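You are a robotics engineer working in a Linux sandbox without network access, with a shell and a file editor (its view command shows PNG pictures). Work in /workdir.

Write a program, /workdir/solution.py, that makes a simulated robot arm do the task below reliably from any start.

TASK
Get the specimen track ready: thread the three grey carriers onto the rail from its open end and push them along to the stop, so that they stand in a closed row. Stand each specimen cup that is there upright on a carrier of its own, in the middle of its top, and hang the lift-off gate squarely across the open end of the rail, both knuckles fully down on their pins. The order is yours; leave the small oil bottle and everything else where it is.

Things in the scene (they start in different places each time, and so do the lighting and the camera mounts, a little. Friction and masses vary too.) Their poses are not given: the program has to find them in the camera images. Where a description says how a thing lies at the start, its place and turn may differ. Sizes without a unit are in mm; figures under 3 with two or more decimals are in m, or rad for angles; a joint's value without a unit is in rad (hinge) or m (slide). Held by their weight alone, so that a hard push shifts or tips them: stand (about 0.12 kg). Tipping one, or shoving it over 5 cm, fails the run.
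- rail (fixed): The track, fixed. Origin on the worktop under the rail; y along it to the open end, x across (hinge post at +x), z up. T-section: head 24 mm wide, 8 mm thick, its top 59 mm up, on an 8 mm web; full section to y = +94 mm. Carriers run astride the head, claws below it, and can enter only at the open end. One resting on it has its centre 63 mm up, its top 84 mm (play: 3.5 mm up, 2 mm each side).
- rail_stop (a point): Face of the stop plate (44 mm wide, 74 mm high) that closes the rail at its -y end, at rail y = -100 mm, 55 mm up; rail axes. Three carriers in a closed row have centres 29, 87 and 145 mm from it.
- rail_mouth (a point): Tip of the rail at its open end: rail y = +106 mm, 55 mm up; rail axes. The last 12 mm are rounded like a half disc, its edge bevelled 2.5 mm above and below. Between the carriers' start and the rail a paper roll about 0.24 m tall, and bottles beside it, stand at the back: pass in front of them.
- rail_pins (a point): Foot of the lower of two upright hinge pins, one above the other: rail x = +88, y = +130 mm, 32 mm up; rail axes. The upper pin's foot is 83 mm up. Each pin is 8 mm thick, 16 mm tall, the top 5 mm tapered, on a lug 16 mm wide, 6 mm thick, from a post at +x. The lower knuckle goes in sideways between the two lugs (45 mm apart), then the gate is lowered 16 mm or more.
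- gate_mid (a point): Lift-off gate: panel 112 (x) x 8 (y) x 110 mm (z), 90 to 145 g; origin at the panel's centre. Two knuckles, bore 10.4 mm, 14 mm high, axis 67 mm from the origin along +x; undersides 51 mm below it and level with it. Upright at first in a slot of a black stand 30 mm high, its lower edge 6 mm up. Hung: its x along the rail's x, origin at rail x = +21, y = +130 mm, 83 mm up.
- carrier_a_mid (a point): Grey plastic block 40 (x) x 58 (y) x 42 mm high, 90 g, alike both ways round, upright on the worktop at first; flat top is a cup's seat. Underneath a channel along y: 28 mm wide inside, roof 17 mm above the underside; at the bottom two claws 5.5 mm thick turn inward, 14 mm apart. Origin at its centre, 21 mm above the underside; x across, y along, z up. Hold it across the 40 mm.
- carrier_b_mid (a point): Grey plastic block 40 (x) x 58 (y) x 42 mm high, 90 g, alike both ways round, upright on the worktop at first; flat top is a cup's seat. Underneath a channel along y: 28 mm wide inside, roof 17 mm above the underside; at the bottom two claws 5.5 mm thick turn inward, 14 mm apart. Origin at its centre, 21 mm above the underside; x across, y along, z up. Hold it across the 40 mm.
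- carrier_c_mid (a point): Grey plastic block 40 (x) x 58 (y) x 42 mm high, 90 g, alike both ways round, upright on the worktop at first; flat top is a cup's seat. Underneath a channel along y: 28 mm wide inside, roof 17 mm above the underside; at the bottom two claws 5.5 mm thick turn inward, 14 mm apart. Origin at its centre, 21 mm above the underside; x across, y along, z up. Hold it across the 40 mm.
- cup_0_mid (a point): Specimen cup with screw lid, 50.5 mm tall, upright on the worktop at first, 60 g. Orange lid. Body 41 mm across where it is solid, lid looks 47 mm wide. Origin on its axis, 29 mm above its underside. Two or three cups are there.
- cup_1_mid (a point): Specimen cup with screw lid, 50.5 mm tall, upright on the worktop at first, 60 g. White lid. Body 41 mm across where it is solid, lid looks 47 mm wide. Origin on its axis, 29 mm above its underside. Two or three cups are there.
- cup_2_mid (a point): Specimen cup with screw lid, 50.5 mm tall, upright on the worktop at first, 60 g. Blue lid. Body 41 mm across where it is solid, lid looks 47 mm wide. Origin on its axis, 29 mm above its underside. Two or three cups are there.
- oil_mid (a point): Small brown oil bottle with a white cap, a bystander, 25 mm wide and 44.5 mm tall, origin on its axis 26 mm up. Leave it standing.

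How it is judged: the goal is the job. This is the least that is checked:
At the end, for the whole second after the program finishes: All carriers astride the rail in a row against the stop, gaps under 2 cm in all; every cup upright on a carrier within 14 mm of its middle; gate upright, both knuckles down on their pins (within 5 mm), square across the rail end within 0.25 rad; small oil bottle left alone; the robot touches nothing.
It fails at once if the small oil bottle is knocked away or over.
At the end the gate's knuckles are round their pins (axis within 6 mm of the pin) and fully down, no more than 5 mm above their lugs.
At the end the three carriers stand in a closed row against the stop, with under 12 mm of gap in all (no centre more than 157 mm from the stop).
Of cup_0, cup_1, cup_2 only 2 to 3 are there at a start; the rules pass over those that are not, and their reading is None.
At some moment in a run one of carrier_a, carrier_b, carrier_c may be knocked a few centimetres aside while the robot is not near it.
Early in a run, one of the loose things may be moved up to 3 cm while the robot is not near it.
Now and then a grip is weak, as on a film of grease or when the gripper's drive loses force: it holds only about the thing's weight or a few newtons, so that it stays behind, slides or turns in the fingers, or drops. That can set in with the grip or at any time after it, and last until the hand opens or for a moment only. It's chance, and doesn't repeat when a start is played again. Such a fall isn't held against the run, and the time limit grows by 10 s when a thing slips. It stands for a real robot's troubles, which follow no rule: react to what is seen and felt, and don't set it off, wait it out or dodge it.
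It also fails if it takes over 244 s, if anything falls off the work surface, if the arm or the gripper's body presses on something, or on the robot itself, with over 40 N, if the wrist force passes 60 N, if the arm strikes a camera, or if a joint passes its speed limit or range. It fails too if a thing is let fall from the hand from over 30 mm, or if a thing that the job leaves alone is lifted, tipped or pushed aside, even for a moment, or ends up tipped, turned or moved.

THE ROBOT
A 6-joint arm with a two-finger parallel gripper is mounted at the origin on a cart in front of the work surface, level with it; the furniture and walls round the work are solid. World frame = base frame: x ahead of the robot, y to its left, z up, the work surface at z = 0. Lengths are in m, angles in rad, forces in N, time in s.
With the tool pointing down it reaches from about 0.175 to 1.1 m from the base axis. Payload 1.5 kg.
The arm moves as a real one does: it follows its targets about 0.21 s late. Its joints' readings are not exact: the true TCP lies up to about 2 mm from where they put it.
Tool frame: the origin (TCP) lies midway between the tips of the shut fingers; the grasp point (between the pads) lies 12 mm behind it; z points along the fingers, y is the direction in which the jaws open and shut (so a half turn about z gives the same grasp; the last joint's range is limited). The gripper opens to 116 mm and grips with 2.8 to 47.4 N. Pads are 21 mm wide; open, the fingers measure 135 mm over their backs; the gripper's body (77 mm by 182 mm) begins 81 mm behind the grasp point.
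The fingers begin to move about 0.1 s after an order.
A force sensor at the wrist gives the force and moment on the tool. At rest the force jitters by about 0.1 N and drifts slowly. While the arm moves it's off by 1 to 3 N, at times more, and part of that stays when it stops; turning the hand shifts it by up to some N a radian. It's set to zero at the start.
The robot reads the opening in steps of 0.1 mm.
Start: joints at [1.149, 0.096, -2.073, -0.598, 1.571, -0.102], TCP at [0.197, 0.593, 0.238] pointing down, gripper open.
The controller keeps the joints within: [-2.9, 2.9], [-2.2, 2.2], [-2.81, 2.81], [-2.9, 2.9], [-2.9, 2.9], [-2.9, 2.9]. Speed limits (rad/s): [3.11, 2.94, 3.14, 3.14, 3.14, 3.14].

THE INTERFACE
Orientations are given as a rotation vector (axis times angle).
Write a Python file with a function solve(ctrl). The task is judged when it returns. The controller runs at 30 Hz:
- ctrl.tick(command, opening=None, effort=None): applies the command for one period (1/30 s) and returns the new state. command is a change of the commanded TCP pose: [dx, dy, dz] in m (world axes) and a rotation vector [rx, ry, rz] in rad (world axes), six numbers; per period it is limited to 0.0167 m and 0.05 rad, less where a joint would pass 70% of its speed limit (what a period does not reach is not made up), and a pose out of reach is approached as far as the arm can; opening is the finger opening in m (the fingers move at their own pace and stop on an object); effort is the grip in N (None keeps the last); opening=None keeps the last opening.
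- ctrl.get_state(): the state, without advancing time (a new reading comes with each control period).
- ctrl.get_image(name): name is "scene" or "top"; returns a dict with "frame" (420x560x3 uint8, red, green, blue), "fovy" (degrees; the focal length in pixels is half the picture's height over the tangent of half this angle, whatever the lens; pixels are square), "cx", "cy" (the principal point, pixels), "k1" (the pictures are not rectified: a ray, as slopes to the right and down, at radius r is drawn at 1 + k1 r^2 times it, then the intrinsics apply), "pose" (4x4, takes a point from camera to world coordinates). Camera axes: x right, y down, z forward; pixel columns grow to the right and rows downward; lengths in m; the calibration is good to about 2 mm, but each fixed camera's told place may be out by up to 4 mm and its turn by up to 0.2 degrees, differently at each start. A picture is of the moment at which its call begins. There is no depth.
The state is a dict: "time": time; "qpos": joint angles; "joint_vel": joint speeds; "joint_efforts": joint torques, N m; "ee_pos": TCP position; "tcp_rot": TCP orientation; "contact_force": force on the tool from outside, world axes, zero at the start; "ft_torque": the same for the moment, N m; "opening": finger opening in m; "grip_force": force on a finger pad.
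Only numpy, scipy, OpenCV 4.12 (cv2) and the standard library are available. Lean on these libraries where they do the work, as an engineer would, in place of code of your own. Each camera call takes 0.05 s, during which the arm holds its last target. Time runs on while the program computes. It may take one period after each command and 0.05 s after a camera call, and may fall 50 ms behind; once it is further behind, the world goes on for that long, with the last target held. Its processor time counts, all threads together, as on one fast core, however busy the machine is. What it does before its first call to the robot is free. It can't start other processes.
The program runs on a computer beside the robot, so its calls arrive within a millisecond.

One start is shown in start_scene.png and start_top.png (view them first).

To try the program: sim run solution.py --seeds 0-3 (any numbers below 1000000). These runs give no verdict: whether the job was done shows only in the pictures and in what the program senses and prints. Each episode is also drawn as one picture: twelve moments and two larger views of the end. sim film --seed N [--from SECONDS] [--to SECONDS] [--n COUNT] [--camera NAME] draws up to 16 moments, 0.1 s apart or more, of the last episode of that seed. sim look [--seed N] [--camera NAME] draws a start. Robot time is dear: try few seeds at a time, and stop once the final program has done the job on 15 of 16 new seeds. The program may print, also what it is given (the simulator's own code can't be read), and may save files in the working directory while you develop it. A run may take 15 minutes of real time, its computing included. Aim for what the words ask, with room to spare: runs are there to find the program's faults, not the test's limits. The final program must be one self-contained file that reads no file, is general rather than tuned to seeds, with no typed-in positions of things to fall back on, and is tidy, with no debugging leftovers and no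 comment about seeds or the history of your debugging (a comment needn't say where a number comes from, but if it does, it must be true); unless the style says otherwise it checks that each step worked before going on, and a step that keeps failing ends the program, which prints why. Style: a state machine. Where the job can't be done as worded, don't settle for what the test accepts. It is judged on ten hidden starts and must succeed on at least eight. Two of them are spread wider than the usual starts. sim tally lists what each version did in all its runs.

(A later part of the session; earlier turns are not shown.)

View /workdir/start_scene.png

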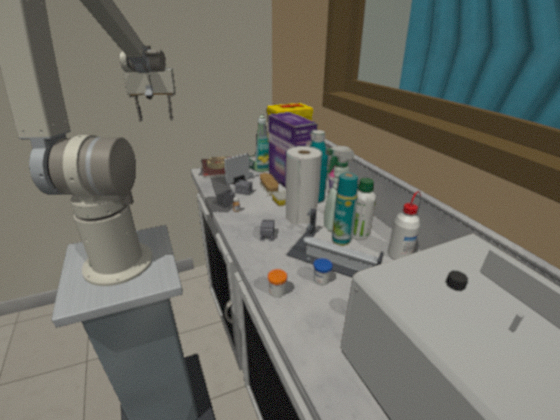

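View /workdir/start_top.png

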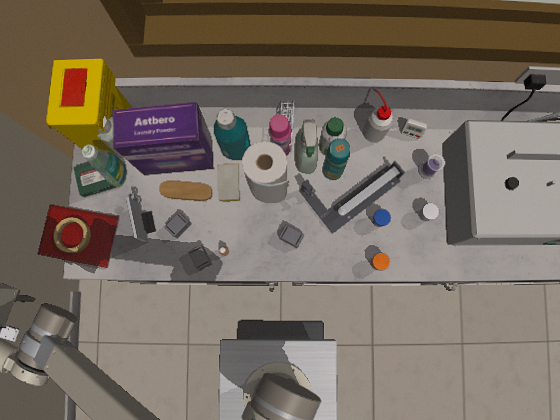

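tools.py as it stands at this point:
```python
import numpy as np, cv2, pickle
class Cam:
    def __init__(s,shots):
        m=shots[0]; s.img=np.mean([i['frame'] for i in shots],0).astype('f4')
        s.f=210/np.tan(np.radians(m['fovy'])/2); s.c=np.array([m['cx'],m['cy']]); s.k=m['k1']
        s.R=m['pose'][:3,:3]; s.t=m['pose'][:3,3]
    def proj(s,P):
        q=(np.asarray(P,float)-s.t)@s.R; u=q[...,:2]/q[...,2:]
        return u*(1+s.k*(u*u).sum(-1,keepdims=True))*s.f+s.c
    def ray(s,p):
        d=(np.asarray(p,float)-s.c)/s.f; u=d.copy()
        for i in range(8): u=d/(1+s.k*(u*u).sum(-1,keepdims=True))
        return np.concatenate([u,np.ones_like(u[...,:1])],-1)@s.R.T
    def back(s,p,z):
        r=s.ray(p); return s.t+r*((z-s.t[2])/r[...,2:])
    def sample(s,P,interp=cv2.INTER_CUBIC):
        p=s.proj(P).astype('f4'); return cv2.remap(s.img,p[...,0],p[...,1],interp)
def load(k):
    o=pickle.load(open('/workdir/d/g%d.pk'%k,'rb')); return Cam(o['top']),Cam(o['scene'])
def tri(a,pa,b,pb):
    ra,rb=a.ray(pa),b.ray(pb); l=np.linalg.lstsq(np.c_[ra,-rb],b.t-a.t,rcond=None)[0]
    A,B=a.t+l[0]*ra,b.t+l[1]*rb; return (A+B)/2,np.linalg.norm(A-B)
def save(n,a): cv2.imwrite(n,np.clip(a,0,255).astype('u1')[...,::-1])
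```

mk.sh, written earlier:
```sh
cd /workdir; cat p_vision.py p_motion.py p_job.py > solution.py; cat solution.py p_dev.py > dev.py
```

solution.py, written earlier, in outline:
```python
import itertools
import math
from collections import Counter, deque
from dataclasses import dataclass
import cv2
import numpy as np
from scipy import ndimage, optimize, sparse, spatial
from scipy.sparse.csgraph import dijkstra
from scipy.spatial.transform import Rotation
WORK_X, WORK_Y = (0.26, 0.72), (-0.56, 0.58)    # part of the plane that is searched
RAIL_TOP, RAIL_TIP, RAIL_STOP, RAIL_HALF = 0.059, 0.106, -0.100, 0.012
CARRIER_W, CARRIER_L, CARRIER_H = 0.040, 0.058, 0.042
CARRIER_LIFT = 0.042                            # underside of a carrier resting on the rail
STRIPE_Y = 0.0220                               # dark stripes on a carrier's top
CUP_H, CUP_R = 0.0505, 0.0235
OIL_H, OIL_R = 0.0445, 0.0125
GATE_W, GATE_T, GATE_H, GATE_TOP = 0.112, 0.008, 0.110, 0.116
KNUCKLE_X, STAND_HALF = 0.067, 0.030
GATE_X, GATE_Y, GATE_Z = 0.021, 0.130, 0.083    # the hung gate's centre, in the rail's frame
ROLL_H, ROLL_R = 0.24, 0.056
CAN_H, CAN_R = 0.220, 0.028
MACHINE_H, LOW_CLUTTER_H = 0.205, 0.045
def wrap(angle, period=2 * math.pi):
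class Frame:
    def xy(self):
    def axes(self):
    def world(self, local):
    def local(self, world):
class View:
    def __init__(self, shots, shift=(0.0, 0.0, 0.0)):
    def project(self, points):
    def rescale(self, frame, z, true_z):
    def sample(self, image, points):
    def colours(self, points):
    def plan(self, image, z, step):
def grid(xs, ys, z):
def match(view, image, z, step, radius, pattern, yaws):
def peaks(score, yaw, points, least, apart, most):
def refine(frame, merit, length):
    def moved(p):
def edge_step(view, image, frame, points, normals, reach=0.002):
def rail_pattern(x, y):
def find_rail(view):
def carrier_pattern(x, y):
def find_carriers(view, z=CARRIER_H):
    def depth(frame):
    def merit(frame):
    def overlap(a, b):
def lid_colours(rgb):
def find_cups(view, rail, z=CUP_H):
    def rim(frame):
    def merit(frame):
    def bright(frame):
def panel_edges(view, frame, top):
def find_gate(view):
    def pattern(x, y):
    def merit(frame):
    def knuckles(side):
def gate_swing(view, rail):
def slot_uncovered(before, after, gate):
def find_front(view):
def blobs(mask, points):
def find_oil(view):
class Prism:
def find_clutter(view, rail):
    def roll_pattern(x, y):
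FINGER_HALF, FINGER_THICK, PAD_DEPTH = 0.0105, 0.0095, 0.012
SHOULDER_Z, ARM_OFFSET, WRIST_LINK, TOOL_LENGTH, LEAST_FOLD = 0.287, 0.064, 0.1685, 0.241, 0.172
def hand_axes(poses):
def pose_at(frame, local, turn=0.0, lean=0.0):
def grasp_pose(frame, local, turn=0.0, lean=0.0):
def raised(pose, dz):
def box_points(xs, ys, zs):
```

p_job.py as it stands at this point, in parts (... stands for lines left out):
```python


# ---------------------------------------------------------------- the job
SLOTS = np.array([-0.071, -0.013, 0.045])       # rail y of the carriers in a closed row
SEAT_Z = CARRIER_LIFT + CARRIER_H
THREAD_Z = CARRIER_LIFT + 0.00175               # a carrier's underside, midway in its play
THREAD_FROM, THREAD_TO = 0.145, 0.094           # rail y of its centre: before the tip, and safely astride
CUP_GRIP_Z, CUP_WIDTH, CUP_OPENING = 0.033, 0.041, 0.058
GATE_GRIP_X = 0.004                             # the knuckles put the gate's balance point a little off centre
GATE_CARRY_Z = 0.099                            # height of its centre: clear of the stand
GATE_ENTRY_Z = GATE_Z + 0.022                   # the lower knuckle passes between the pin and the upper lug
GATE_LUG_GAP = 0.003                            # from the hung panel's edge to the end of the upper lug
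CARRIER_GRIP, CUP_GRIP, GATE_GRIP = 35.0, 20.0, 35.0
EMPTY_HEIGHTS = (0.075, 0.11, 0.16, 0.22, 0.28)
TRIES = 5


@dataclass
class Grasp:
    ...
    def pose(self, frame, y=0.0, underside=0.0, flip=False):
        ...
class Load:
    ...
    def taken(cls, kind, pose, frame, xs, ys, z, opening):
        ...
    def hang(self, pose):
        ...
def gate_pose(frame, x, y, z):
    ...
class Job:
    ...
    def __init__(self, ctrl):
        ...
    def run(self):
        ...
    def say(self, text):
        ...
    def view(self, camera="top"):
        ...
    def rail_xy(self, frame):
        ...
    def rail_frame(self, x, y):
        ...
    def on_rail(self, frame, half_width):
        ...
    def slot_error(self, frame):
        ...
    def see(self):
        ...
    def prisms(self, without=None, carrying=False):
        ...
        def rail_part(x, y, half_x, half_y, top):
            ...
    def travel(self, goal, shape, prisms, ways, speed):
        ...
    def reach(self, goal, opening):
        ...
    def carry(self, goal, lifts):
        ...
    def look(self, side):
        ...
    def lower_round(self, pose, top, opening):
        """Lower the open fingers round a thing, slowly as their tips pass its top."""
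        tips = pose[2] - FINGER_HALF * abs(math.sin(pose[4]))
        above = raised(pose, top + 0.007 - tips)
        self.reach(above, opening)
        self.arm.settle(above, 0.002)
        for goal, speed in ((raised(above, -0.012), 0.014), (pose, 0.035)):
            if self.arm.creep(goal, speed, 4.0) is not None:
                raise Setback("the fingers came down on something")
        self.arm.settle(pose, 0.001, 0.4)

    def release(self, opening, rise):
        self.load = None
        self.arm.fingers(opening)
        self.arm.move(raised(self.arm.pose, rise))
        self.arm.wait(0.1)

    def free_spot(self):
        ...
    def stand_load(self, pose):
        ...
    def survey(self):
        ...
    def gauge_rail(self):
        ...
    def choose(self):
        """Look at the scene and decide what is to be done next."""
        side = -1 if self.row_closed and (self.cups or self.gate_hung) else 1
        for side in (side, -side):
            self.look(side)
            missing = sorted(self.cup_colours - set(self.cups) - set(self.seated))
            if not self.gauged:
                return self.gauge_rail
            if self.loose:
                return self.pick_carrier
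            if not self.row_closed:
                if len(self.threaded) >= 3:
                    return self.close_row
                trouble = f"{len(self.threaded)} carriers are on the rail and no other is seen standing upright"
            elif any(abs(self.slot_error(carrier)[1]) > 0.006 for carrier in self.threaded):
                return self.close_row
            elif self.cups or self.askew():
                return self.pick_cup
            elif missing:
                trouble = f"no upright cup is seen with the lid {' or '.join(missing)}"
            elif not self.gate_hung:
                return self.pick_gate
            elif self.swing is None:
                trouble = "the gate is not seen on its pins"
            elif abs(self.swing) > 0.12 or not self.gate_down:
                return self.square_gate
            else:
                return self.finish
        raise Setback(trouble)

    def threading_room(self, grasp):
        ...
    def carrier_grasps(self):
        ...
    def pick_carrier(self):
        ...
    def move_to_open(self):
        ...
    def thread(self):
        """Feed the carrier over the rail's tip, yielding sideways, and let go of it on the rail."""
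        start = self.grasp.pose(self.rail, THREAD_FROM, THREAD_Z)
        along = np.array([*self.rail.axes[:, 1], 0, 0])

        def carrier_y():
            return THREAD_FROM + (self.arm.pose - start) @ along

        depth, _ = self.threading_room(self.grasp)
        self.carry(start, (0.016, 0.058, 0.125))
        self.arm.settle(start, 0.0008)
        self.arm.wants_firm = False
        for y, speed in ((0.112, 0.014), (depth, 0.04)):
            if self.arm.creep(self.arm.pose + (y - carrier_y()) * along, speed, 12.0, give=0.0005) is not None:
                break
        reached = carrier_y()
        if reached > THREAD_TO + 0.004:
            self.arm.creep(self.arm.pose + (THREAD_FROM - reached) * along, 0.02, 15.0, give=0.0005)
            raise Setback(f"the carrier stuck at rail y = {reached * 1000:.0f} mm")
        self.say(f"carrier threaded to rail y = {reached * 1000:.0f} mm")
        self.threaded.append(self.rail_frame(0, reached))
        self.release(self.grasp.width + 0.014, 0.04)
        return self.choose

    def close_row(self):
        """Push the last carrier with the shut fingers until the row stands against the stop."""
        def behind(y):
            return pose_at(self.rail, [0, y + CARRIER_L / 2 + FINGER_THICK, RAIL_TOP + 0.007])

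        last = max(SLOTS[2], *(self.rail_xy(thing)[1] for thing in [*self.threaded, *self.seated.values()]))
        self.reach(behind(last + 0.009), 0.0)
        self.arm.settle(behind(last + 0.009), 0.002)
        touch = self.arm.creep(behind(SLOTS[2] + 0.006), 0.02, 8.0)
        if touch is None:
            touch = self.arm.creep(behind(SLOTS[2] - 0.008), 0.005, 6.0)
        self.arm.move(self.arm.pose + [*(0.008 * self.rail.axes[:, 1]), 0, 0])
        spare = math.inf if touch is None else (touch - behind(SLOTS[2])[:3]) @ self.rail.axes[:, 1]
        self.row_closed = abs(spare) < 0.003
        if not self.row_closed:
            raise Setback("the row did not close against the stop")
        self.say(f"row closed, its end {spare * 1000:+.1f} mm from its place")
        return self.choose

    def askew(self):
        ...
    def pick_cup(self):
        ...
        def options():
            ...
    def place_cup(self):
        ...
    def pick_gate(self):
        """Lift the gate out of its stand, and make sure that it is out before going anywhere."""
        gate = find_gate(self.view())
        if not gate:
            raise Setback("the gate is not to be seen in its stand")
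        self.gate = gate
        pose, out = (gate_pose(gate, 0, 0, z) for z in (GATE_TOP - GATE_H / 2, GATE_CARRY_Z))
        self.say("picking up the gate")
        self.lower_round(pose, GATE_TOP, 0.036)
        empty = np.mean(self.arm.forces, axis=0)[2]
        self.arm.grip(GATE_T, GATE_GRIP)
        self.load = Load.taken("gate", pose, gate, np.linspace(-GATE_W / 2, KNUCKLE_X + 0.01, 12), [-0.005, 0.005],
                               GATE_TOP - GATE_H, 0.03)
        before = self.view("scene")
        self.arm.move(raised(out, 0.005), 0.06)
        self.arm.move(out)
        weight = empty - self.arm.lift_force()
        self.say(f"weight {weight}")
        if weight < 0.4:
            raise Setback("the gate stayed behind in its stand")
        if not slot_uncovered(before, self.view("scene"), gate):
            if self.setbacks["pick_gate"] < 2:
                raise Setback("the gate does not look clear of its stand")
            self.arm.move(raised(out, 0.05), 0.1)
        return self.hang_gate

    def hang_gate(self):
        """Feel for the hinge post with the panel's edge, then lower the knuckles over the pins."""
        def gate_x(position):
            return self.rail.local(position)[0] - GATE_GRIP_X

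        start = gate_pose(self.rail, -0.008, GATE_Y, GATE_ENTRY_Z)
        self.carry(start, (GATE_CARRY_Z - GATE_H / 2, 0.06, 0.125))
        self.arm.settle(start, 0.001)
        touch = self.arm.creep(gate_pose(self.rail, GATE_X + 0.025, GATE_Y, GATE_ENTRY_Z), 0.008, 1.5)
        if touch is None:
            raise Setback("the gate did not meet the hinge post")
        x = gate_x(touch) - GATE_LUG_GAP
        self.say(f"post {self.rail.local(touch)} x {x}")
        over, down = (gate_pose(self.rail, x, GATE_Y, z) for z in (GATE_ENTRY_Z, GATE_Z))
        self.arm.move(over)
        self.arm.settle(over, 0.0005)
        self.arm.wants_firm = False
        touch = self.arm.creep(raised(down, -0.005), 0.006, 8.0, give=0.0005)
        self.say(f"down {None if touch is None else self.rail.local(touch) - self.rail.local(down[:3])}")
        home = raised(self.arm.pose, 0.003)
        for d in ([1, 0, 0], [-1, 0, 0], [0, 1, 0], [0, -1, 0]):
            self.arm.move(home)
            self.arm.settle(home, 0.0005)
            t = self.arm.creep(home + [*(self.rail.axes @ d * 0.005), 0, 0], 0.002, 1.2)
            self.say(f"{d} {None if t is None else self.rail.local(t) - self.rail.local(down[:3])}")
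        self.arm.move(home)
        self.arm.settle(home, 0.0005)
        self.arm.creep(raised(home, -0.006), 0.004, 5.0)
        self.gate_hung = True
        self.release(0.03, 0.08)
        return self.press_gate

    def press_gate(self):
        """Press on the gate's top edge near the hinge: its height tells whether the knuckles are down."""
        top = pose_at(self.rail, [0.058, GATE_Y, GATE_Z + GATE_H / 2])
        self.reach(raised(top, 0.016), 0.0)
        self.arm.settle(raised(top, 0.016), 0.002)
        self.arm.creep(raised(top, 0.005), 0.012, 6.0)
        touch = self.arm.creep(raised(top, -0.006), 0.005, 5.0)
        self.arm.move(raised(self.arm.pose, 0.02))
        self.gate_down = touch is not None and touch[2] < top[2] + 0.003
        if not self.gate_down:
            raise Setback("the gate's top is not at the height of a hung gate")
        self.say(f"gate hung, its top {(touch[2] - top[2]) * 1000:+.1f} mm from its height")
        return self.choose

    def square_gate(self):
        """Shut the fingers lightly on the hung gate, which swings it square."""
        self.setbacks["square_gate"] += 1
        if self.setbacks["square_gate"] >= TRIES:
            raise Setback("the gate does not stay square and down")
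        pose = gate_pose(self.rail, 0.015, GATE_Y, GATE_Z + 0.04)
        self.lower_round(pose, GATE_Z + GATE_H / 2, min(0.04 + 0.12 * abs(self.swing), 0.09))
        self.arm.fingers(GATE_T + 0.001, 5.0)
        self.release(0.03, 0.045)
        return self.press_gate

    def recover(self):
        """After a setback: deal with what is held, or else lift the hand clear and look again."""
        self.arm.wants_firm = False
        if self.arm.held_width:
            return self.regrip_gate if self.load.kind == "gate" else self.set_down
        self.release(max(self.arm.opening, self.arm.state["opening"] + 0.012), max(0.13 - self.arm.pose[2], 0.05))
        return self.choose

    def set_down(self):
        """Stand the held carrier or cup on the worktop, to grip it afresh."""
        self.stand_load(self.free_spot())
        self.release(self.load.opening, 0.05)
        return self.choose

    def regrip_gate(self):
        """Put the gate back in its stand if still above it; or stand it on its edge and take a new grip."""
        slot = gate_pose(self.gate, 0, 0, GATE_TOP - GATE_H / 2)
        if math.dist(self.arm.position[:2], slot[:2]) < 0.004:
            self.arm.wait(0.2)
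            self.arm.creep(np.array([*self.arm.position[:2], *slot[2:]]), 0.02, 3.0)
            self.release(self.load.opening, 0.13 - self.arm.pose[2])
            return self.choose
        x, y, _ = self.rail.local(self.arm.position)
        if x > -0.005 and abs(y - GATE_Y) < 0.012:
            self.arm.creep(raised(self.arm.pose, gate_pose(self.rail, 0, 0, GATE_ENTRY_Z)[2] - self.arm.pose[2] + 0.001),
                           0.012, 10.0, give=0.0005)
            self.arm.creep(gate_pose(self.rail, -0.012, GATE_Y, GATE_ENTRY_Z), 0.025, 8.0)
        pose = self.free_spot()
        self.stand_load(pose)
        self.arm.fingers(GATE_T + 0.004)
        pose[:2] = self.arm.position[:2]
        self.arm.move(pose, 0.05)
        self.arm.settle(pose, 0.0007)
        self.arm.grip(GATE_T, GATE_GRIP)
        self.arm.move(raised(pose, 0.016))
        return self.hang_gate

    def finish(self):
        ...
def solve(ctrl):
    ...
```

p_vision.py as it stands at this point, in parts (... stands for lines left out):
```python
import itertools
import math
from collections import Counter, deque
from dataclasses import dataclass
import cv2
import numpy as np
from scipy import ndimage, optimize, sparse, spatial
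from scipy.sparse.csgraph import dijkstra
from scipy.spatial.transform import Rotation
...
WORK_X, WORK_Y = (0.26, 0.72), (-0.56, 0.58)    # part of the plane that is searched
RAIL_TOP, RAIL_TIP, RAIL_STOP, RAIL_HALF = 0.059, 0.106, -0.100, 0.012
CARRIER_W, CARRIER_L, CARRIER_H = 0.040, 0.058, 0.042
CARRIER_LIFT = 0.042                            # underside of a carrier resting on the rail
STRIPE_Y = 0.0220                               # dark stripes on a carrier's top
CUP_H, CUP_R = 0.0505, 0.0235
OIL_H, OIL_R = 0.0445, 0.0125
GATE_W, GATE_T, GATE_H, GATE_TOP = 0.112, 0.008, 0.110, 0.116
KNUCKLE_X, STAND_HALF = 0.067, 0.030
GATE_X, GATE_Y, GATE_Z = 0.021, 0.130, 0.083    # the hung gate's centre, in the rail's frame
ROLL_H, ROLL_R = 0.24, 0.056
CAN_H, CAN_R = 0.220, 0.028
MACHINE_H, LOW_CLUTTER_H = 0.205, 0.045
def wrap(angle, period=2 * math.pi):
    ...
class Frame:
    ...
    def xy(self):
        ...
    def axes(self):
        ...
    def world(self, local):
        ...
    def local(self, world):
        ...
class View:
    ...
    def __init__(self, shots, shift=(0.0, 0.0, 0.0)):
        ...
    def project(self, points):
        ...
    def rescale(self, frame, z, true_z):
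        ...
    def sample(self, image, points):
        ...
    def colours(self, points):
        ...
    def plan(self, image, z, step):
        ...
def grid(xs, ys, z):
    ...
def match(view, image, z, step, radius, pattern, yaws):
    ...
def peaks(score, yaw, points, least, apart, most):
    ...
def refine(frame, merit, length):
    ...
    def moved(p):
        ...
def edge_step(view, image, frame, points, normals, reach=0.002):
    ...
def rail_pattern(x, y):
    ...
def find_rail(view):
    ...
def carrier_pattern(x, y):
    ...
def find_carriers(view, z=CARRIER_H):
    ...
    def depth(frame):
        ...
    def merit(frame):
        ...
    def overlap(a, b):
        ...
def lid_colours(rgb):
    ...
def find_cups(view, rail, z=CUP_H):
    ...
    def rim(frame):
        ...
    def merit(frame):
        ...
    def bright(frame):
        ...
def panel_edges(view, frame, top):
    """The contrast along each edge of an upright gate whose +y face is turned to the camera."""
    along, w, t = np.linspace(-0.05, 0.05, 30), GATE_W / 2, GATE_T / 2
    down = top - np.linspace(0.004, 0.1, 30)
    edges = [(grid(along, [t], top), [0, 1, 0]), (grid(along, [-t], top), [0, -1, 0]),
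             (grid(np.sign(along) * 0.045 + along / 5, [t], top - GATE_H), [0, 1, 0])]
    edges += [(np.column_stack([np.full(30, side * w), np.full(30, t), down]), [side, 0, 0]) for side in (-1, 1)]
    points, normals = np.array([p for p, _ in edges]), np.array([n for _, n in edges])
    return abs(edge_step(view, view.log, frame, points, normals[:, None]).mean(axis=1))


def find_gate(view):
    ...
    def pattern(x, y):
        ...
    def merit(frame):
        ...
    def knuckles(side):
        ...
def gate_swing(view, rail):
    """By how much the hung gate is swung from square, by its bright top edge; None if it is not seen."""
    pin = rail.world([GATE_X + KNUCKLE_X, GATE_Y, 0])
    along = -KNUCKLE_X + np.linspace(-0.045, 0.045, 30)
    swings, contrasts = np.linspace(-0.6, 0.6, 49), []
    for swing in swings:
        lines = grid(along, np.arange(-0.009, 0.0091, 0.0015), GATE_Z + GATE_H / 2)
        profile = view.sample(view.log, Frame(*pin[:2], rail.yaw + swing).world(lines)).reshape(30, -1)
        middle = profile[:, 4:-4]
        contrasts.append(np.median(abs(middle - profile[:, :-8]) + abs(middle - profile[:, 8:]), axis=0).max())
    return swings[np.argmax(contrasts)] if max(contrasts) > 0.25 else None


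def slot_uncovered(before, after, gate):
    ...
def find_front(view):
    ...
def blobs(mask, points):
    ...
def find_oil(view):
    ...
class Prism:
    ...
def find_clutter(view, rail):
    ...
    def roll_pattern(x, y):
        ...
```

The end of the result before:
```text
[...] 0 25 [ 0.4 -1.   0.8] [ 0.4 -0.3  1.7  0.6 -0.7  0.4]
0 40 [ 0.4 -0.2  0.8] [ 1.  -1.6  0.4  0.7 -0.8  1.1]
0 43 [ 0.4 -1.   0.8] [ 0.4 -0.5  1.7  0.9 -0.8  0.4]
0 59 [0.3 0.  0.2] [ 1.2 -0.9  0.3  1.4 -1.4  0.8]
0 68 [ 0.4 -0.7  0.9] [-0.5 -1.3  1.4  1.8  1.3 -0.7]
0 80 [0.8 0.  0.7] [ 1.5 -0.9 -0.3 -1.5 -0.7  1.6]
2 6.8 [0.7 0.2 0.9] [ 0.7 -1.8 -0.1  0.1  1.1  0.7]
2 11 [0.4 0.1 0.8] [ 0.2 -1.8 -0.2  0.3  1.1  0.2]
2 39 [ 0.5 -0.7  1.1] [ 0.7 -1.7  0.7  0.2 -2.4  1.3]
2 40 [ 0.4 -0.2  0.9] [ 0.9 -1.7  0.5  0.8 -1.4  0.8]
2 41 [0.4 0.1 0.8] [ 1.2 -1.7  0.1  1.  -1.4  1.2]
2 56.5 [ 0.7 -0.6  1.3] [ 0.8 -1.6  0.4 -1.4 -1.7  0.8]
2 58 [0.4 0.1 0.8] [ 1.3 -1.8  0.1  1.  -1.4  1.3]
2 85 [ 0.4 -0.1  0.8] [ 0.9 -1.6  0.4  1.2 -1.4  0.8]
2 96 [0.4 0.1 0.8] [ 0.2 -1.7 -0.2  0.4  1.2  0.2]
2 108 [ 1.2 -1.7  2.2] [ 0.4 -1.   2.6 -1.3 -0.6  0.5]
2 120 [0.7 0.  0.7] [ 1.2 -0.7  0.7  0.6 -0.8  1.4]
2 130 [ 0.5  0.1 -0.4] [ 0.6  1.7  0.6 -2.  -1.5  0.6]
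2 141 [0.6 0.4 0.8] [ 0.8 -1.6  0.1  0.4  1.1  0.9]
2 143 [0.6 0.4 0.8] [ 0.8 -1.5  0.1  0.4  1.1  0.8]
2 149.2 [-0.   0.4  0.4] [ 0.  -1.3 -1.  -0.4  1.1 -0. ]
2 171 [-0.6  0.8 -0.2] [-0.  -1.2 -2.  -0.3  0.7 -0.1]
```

```bash
cd /workdir; python3 - <<'E'
from solution import *
import pickle
from tools import save
L,I,r,sh=pickle.load(open('logs/2.pk','rb'))
out=[]
for n,s,im in I:
    if s['time']>190 and n=='top':
        v=View([im],sh);print(round(s['time'],1),gate_swing(v,Frame(*r)))
        xs=np.arange(.14,-.07,-.0005);ys=np.arange(.19,0.0,-.0005)
        out.append(v.sample(v.grey,Frame(*r).world(grid(xs,ys,.138))).reshape(len(xs),-1))
cv2.imwrite('/tmp/a.png',np.hstack(out[::2]).clip(0,255).astype('u1'))
E
```

View /tmp/a.png

```text
195.6 -0.125
195.7 -0.07500000000000007
207.9 -0.025000000000000022
208.0 -0.050000000000000044
208.5 -0.025000000000000022
```

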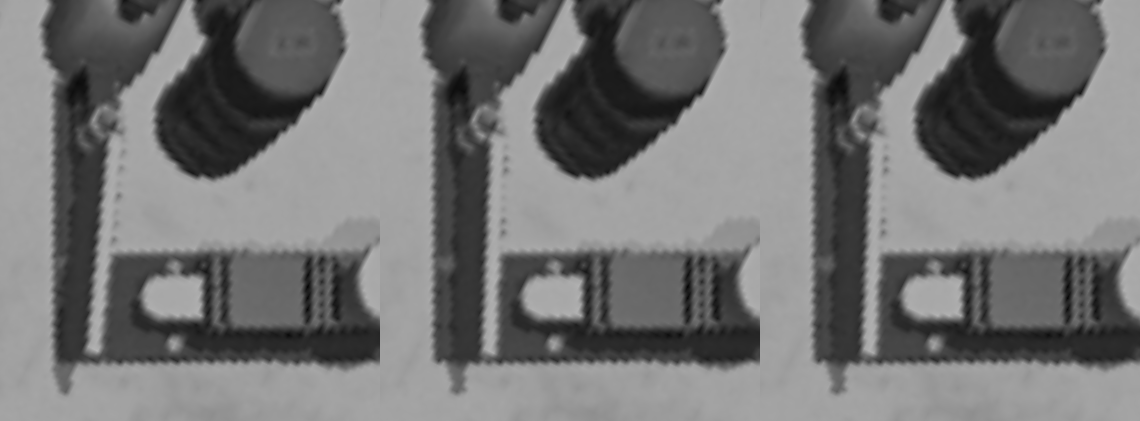

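```bash
cd /workdir; ls . logs; sed -n '/^class Arm/,$p' p_motion.py; grep -n "settle\|creep" p_job.py
```

```text
.:
G.pk
d
dev.py
e1.pk
e1.py
e1_body.py
grab.py
kin.py
logs
mk.sh
p_dev.py
p_job.py
p_motion.py
p_vision.py
pics
plot.py
q.pk
solution.py
start_scene.png
start_top.png
t1.py
t2.py
t3.py
t4.py
tools.py

logs:
0.pk
1.pk
2.pk
class Arm:
    """Smooth and force-guarded motion, with a watch on the grip."""

    def __init__(self, ctrl):
        self.ctrl = ctrl
        self.state = ctrl.get_state()
        ahead = Rotation.from_rotvec(self.state["tcp_rot"]).apply([1, 0, 0])
        self.target = np.array([*self.state["ee_pos"], math.atan2(ahead[1], ahead[0]), 0.0])
        self.turn = Rotation.from_rotvec(self.state["tcp_rot"])
        self.opening, self.effort = self.state["opening"], 20.0
        self.held_width, self.wants_firm = None, False
        self.forces = deque([self.force], maxlen=8)

    @property
    def position(self):
        return np.array(self.state["ee_pos"])

    @property
    def pose(self):
        return np.array([*self.position, *self.target[3:]])

    @property
    def force(self):
        return np.array(self.state["contact_force"])

    def step(self, pose):
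        turn = Rotation.from_matrix(hand_axes(pose) * [1, -1, -1])
        shift = pose[:3] - self.target[:3]
        shift *= min(1.0, 0.016 / (np.linalg.norm(shift) + 1e-12))
        command = np.concatenate([shift, (turn * self.turn.inv()).as_rotvec()])
        self.state = self.ctrl.tick(command, self.opening, self.effort)
        self.target, self.turn = np.array([*(self.target[:3] + shift), *pose[3:]]), turn
        self.forces.append(self.force)
        if self.held_width and self.state["opening"] < 0.6 * self.held_width:
            self.held_width = None
            raise Setback("it slipped out of the fingers")
        if self.held_width and self.wants_firm and self.state["grip_force"] < 0.6 * self.effort:
            self.wants_firm = False
            raise Setback(f"the grip weakened to {self.state['grip_force']:.1f} N")

    def wait(self, seconds):
        for _ in range(round(seconds / PERIOD)):
            self.step(self.target)

    def lift_force(self):
        """The mean upward force on the tool, once the arm is at rest."""
        self.wait(0.3 + self.forces.maxlen * PERIOD)
        return np.mean(self.forces, axis=0)[2]

    def move(self, goal, speed=0.42):
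        """A smooth straight move; backs off from anything it runs into."""
        start = self.target.copy()
        count = math.ceil(travel_time(start, goal, speed) / PERIOD - 1e-3)
        for t in np.arange(1, count + 1) / max(count, 1):
            self.step(start + (goal - start) * t * t * (3 - 2 * t))
            jolt = self.force - self.forces[0]
            if np.linalg.norm(jolt) > 12 and np.linalg.norm(self.force) > np.linalg.norm(self.forces[0]) + 8:
                self.step(self.pose + [*(0.006 * jolt / np.linalg.norm(jolt)), 0, 0])
                self.wait(0.4)
                raise Setback("the hand ran into something")

    def settle(self, goal, tolerance=0.001, seconds=1.5):
        """Wait for the arm to arrive, trimming the target against joint friction."""
        self.wait(0.3)
        for _ in range(round(seconds / PERIOD)):
            error = goal[:3] - self.position
            if np.linalg.norm(error) < tolerance:
                break
            self.step(self.target + [*np.clip(2.5 * error * PERIOD, -0.0003, 0.0003), 0, 0])

    def creep(self, goal, speed, limit, give=0.0):
        """Creep straight to a goal, yielding to side forces by give (m/s per N).

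        Returns where the force against the motion passed the limit, or None if the goal was reached.
        """
        line = self.position
        distance = np.linalg.norm(goal[:3] - line)
        ahead = (goal[:3] - line) / distance
        across = np.eye(3) - np.outer(ahead, ahead)
        zero = np.median(self.forces, axis=0)
        for _ in range(round((3 * distance / speed + 2) / PERIOD)):
            left = (goal[:3] - self.position) @ ahead
            load = self.force - zero
            against, side = -load @ ahead, across @ load
            if left < 0.0003:
                self.step(self.target - [*(ahead * ((self.target[:3] - goal[:3]) @ ahead)), 0, 0])
                return None
            if against > limit or np.linalg.norm(side) > 25:
                break
            if give and np.linalg.norm(side) > 1.5:
                drift = give * side * [1, 1, 0.6]
                line = self.position
            else:
                drift = 2.0 * across @ (line - self.position)
            pace = min(speed, 0.003 + 2.5 * left)
            if give:
                pace *= np.clip(1.2 - against / (0.6 * limit) - np.linalg.norm(side) / 20, 0.15, 1)
            self.step(self.target + [*((pace * ahead + drift) * PERIOD), 0, 0])
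        touch = self.position
        self.step(self.pose - [*(0.001 * ahead), 0, 0])
        return touch

    def fingers(self, opening, effort=None):
        """Move the fingers and wait until they stand still; returns their opening."""
        self.held_width = None
        self.opening, self.effort = opening, effort or self.effort
        self.wait(0.2)
        widths = deque(maxlen=4)
        for _ in range(75):
            self.step(self.target)
            widths.append(self.state["opening"])
            if len(widths) == 4 and np.ptp(widths) < 0.00025:
                break
        return widths[-1]

    def grip(self, width, effort):
        found = self.fingers(0.0, effort)
        if abs(found - width) > 0.003:
            raise Setback(f"the fingers shut to {found * 1000:.1f} mm, not {width * 1000:.0f} mm")
        self.held_width, self.wants_firm = found, True
191:        self.arm.settle(above, 0.002)
193:            if self.arm.creep(goal, speed, 4.0) is not None:
195:        self.arm.settle(pose, 0.001, 0.4)
222:        self.arm.creep(raised(pose, -0.003), 0.016, 3.0)
245:            self.arm.settle(start, 0.002)
246:            touch = self.arm.creep(pose_at(self.rail, local - outward), 0.007, 1.5)
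365:        self.arm.settle(start, 0.0008)
368:            if self.arm.creep(self.arm.pose + (y - carrier_y()) * along, speed, 12.0, give=0.0005) is not None:
372:            self.arm.creep(self.arm.pose + (THREAD_FROM - reached) * along, 0.02, 15.0, give=0.0005)
386:        self.arm.settle(behind(last + 0.009), 0.002)
387:        touch = self.arm.creep(behind(SLOTS[2] + 0.006), 0.02, 8.0)
389:            touch = self.arm.creep(behind(SLOTS[2] - 0.008), 0.005, 6.0)
438:        self.arm.settle(above, 0.0015)
439:        touch = self.arm.creep(raised(pose, -0.004), 0.013, 2.5)
479:        self.arm.settle(start, 0.001)
480:        touch = self.arm.creep(gate_pose(self.rail, GATE_X + 0.025, GATE_Y, GATE_ENTRY_Z), 0.008, 1.5)
487:        self.arm.settle(over, 0.0005)
489:        touch = self.arm.creep(raised(down, -0.005), 0.006, 8.0, give=0.0005)
494:            self.arm.settle(home, 0.0005)
495:            t = self.arm.creep(home + [*(self.rail.axes @ d * 0.005), 0, 0], 0.002, 1.2)
498:        self.arm.settle(home, 0.0005)
499:        self.arm.creep(raised(home, -0.006), 0.004, 5.0)
508:        self.arm.settle(raised(top, 0.016), 0.002)
509:        self.arm.creep(raised(top, 0.005), 0.012, 6.0)
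510:        touch = self.arm.creep(raised(top, -0.006), 0.005, 5.0)
548:            self.arm.creep(np.array([*self.arm.position[:2], *slot[2:]]), 0.02, 3.0)
553:            self.arm.creep(raised(self.arm.pose, gate_pose(self.rail, 0, 0, GATE_ENTRY_Z)[2] - self.arm.pose[2] + 0.001),
555:            self.arm.creep(gate_pose(self.rail, -0.012, GATE_Y, GATE_ENTRY_Z), 0.025, 8.0)
561:        self.arm.settle(pose, 0.0007)
```

```bash
cd /workdir; python3 - <<'E'
def rep(a,b):
    global s
    assert s.count(a)==1,(s.count(a),a)
    s=s.replace(a,b)
def between(a,b,new):
    global s
    i=s.index(a);j=s.index(b,i);s=s[:i]+new+s[j:]
import re
s=open('p_motion.py').read()
between("    def lift_force","    def move(",'''    def settle(self):
        """Wait for the arm to catch up with its target; returns the force on the tool at rest."""
        self.wait(0.5)
        return np.median(self.forces, axis=0)

''')
between("    def settle(self, goal","    def fingers",'''    def creep(self, goal, speed, limit, give=0.0, then=None, zero=None):
        """Creep straight to a goal until the force against the motion passes a limit.

        Side forces are yielded to by give (m/s per N); then = (distance, speed) changes the speed on the way.
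        Returns where the arm was stopped, or None if it reached the goal.
        """
        distance = math.dist(goal[:3], self.target[:3])
        if distance < 0.0005:
            return None
        ahead = (goal[:3] - self.target[:3]) / distance
        change, later_speed = then or (math.inf, speed)
        zero = np.median(self.forces, axis=0) if zero is None else zero
        while True:
            left, lead = (goal[:3] - self.position) @ ahead, (self.target[:3] - self.position) @ ahead
            load = self.force - zero
            against = -load @ ahead
            side = load + against * ahead
            pace = min(later_speed if distance - left > change else speed, 0.003 + 3 * max(left - lead, 0))
            if against > limit or np.linalg.norm(side) > 25 or lead > 0.02:
                touch = self.position
                self.step(self.pose - [*(0.001 * ahead), 0, 0])
                return touch
            if left < 0.0003 or (left < 0.002 and lead > left + 0.001):
                self.step(self.target + [*((left - lead) * ahead), 0, 0])
                return None
            drift = np.zeros(3)
            if give:
                pace *= np.clip(1.2 - against / (0.7 * limit) - np.linalg.norm(side) / 25, 0.2, 1)
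                if np.linalg.norm(side) > 2.5:
                    drift = give * side * [1, 1, 0.6]
            self.step(self.target + [*((pace * ahead + drift) * PERIOD), 0, 0])

''')
open('p_motion.py','w').write(s)

s=open('p_job.py').read()
s=re.sub(r'self\.arm\.settle\([^\n]*\)\n','self.arm.settle()\n',s)
rep("GATE_LUG_GAP = 0.003 ","GATE_LUG_GAP = 0.0075")
rep("THREAD_Z = CARRIER_LIFT + 0.00175               # a carrier's underside, midway in its play","THREAD_Z = CARRIER_LIFT + 0.0013                # a carrier's underside, within its play on the rail")
between("        for goal, speed in ((raised(above","    def release",'''        if self.arm.creep(pose, 0.014, 4.0, then=(0.011, 0.04)) is not None:
            raise Setback("the fingers came down on something")

''')
between("        for y, speed in ((0.112","        reached = carrier_y()",'''        self.arm.creep(start + (depth - THREAD_FROM) * along, 0.014, 12.0, give=0.0005, then=(0.03, 0.045))
''')
rep("self.arm.creep(self.arm.pose + (THREAD_FROM - reached) * along","self.arm.creep(self.arm.target + (THREAD_FROM - reached) * along")
between("        touch = self.arm.creep(behind(SLOTS[2] + 0.006)","        self.arm.move(self.arm.pose + [*(0.008",'''        touch = self.arm.creep(behind(SLOTS[2] - 0.008), 0.02, 7.0, then=(last - SLOTS[2] + 0.002, 0.006))
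''')
rep('''        empty = np.mean(self.arm.forces, axis=0)[2]
''','''        empty = self.arm.settle()[2]
''')
rep("weight = empty - self.arm.lift_force()","weight = empty - self.arm.settle()[2]")
between("    def hang_gate","    def recover",'''    def hang_gate(self):
        """Feel for the hinge post with the panel's edge, then lower the knuckles over the pins."""
        y = GATE_Y + (0.0, 0.002, -0.002)[self.setbacks["hang_gate"] % 3]
        self.carry(gate_pose(self.rail, -0.006, y, GATE_ENTRY_Z), (GATE_CARRY_Z - GATE_H / 2, 0.06, 0.125))
        free = self.arm.settle()
        touch = self.arm.creep(gate_pose(self.rail, GATE_X + 0.03, y, GATE_ENTRY_Z), 0.009, 1.5)
        if touch is None:
            raise Setback("the gate did not meet the hinge post")
        x = self.rail.local(touch)[0] - GATE_GRIP_X - GATE_LUG_GAP
        self.say(f"post x {x}")
        if x < GATE_X - 0.012 and not self.setbacks["hang_gate"]:
            raise Setback("the gate met the hinge post too soon: it has shifted in the fingers")
        down = gate_pose(self.rail, x, y, GATE_Z)
        self.arm.move(raised(down, GATE_ENTRY_Z - GATE_Z))
        self.arm.settle()
        self.arm.wants_firm = False
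        self.arm.creep(raised(down, -0.005), 0.007, 9.0, give=0.0005, zero=free)
        self.say(f"down {self.rail.local(self.arm.position) - self.rail.local(down[:3])}")
        if self.arm.position[2] > down[2] + 0.004:
            raise Setback("the knuckles did not go down over the pins")
        if not self.gate_caught(free):
            self.arm.fingers(GATE_T + 0.003)
            self.arm.grip(GATE_T, GATE_GRIP)
            if not self.gate_caught(free):
                raise Setback("the pins do not hold the gate")
        self.gate_hung = True
        self.load = None
        self.arm.fingers(0.03)
        self.arm.move(gate_pose(self.rail, GATE_X, GATE_Y, GATE_Z + 0.095))
        return self.press_gate

    def gate_caught(self, free):
        """Whether the pins resist a gentle pull on the gate away from the post."""
        self.arm.wait(0.25)
        home = self.arm.target
        pull = self.arm.creep(home - [*(0.006 * self.rail.axes[:, 0]), 0, 0], 0.006, 3.0, zero=free)
        self.say(f"pull {None if pull is None else self.rail.local(pull) - self.rail.local(home[:3])}")
        if pull is None:
            self.arm.move(home)
        self.arm.wait(0.25)
        return pull is not None

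    def press_gate(self):
        """Press on the gate's top edge near the hinge: its height tells whether the knuckles are down."""
        top = pose_at(self.rail, [0.052, GATE_Y, GATE_Z + GATE_H / 2])
        self.reach(raised(top, 0.02), 0.0)
        self.arm.settle()
        touch = self.arm.creep(raised(top, -0.007), 0.014, 4.0, then=(0.015, 0.006))
        if touch is not None and touch[2] > top[2] + 0.0015:
            touch = self.arm.creep(raised(top, -0.007), 0.006, 12.0, zero=self.arm.forces[0])
        self.arm.creep(raised(self.arm.target, 0.004), 0.012, 20.0)
        self.arm.move(raised(top, 0.025))
        self.gate_down = touch is not None and touch[2] < top[2] + 0.0025
        if not self.gate_down:
            raise Setback("the gate's top is not at the height of a hung gate")
        self.say(f"gate hung, its top {(touch[2] - top[2]) * 1000:+.1f} mm from its height")
        return self.choose

    def square_gate(self):
        """Shut the fingers lightly on the hung gate, which swings it square."""
        self.setbacks["square_gate"] += 1
        if self.setbacks["square_gate"] >= TRIES:
            raise Setback("the gate does not stay square and down")
        pose = gate_pose(self.rail, 0.005, GATE_Y, GATE_Z + 0.045)
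        self.lower_round(pose, GATE_Z + GATE_H / 2, min(0.035 + 0.18 * abs(self.swing), 0.11))
        self.arm.fingers(GATE_T + 0.001, 5.0)
        self.release(0.03, 0.045)
        return self.choose if self.gate_down else self.press_gate

''')
rep("elif abs(self.swing) > 0.12 or","elif abs(self.swing) > 0.1 or")
between("        if x > -0.005 and abs(y - GATE_Y) < 0.012:","        pose = self.free_spot()",'''        if x > -0.005 and abs(y - GATE_Y) < 0.012:
            back = gate_pose(self.rail, -0.012, GATE_Y, GATE_ENTRY_Z)
            self.arm.creep(raised(self.arm.target, back[2] - self.arm.target[2]), 0.012, 10.0, give=0.0005)
            if self.arm.creep(back, 0.02, 6.0) is not None:
                raise Setback("the gate does not come away from the hinge post")
''')
rep("self.arm.creep(np.array([*self.arm.position[:2], *slot[2:]]), 0.02, 3.0)","self.arm.creep(np.array([*self.arm.target[:2], *slot[2:]]), 0.02, 3.0)")
rep("self.arm.creep(raised(pose, -0.003), 0.016, 3.0)","self.arm.creep(np.array([*self.arm.target[:2], pose[2] - 0.003, *pose[3:]]), 0.016, 3.0)")
open('p_job.py','w').write(s)

s=open('p_vision.py').read()
rep("np.arange(-0.009, 0.0091, 0.0015)","np.arange(-0.009, 0.0091, 0.00075)")
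rep("middle = profile[:, 4:-4]","middle = profile[:, 8:-8]")
rep("contrasts.append(np.median(abs(middle - profile[:, :-8]) + abs(middle - profile[:, 8:]), axis=0).max())","contrasts.append((abs(middle - profile[:, :-16]) + abs(middle - profile[:, 16:])).mean(axis=0).max())")
rep("np.linspace(-0.045, 0.045, 30)\n    swings","np.linspace(-0.05, 0.05, 30)\n    swings")
rep("np.linspace(-0.6, 0.6, 49)","np.linspace(-0.6, 0.6, 81)")
open('p_vision.py','w').write(s)
E
sh mk.sh; python3 - <<'E'
from solution import *
import pickle
L,I,r,sh=pickle.load(open('/workdir/logs/2.pk','rb'))
for n,s,im in I[::2]:
    if s['time']>120 and n=='top': print(round(s['time'],1),gate_swing(View([im],sh),Frame(*r)))
E
time sim run dev.py --seeds 20-21
```

```text
124.5 -0.08999999999999997
125.4 -0.08999999999999997
195.6 -0.08999999999999997
207.9 -0.030000000000000027
208.5 -0.030000000000000027
seed 20: ran (100.92 s, 7.16 s of it while the program computed)
  peaks (forces smoothed over 0.04 s; joint_speed as a share of its limit): {'wrist_N': 47.31, 'joint_speed': 0.67}
  printed:
       7.5 s  rail x corrected by 2.6 mm
      11.0 s  rail y corrected by 3.7 mm
      13.4 s  picking up a carrier Grasp(z=0.029, behind=0.0, lean=0, width=0.04) 0.062 True (np.float64(-0.0650000000000002), np.float64(0.05))
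      29.7 s  carrier threaded to rail y = -64 mm
      33.1 s  picking up a carrier Grasp(z=0.029, behind=0.0, lean=0, width=0.04) 0.062 True (np.float64(-0.0650000000000002), np.float64(0.05))
      47.8 s  carrier threaded to rail y = -11 mm
      51.0 s  picking up a carrier Grasp(z=0.029, behind=0.0, lean=0, width=0.04) 0.062 True (np.float64(-0.0650000000000002), np.float64(0.05))
      63.5 s  carrier threaded to rail y = 48 mm
      70.0 s  choose: 0 carriers are on the rail and no other is seen standing upright
      77.2 s  choose: 0 carriers are on the rail and no other is seen standing upright
      84.5 s  choose: 0 carriers are on the rail and no other is seen standing upright
      91.8 s  choose: 0 carriers are on the rail and no other is seen standing upright
      99.0 s  choose: 0 carriers are on the rail and no other is seen standing upright
      99.0 s  giving up: choose has failed 5 times
    log 3
seed 21: ran (129.45 s, 8.22 s of it while the program computed)
  peaks (forces smoothed over 0.04 s; joint_speed as a share of its limit): {'wrist_N': 11.17, 'joint_speed': 0.58}
  printed:
       6.4 s  rail x corrected by -5.8 mm
      10.9 s  rail y corrected by -3.7 mm
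      13.3 s  picking up a carrier Grasp(z=0.029, behind=0.013, lean=0.1, width=0.04) 0.062 True (np.float64(0.09399999999999994), np.float64(0.008941304880317694))
      26.0 s  carrier threaded to rail y = 94 mm
      29.4 s  picking up a carrier Grasp(z=0.029, behind=0.013, lean=0.1, width=0.04) 0.062 True (np.float64(0.09399999999999994), np.float64(0.008941304880317694))
      43.4 s  carrier threaded to rail y = 94 mm
      46.8 s  picking up a carrier Grasp(z=0.029, behind=0.013, lean=0.1, width=0.04) 0.062 True (np.float64(0.09399999999999994), np.float64(0.008941304880317694))
      59.1 s  carrier threaded to rail y = 94 mm
      69.2 s  row closed, its end +0.4 mm from its place
      70.7 s  picking up the orange cup
      80.8 s  touch [ 0.00045698  0.00019959 -0.00020802] room 0.021000000000000005
      83.3 s  picking up the white cup
      93.5 s  touch [3.69105909e-04 3.30985028e-04 8.43667199e-06] room 0.01227631148093546
      96.9 s  picking up the gate
     106.3 s  weight 1.4929923366304028
    slot 0.30705273
     115.0 s  post x 0.01974570485928282
     119.4 s  down [ 0.00105346 -0.00035533 -0.00055058]
     120.4 s  pull [-0.00194252  0.00017288 -0.00041113]
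     126.2 s  gate hung, its top -2.4 mm from its height
     127.6 s  done: 2 cups within 2.3 mm of the middle, gate -0.02 rad from square
    log 4
seed 20 drawn, picture: /workdir/pics/film_30_20.png
seed 21 drawn, picture: /workdir/pics/film_30_21.png
2 run

real	1m39.122s
user	0m0.031s
sys	0m0.008s
```

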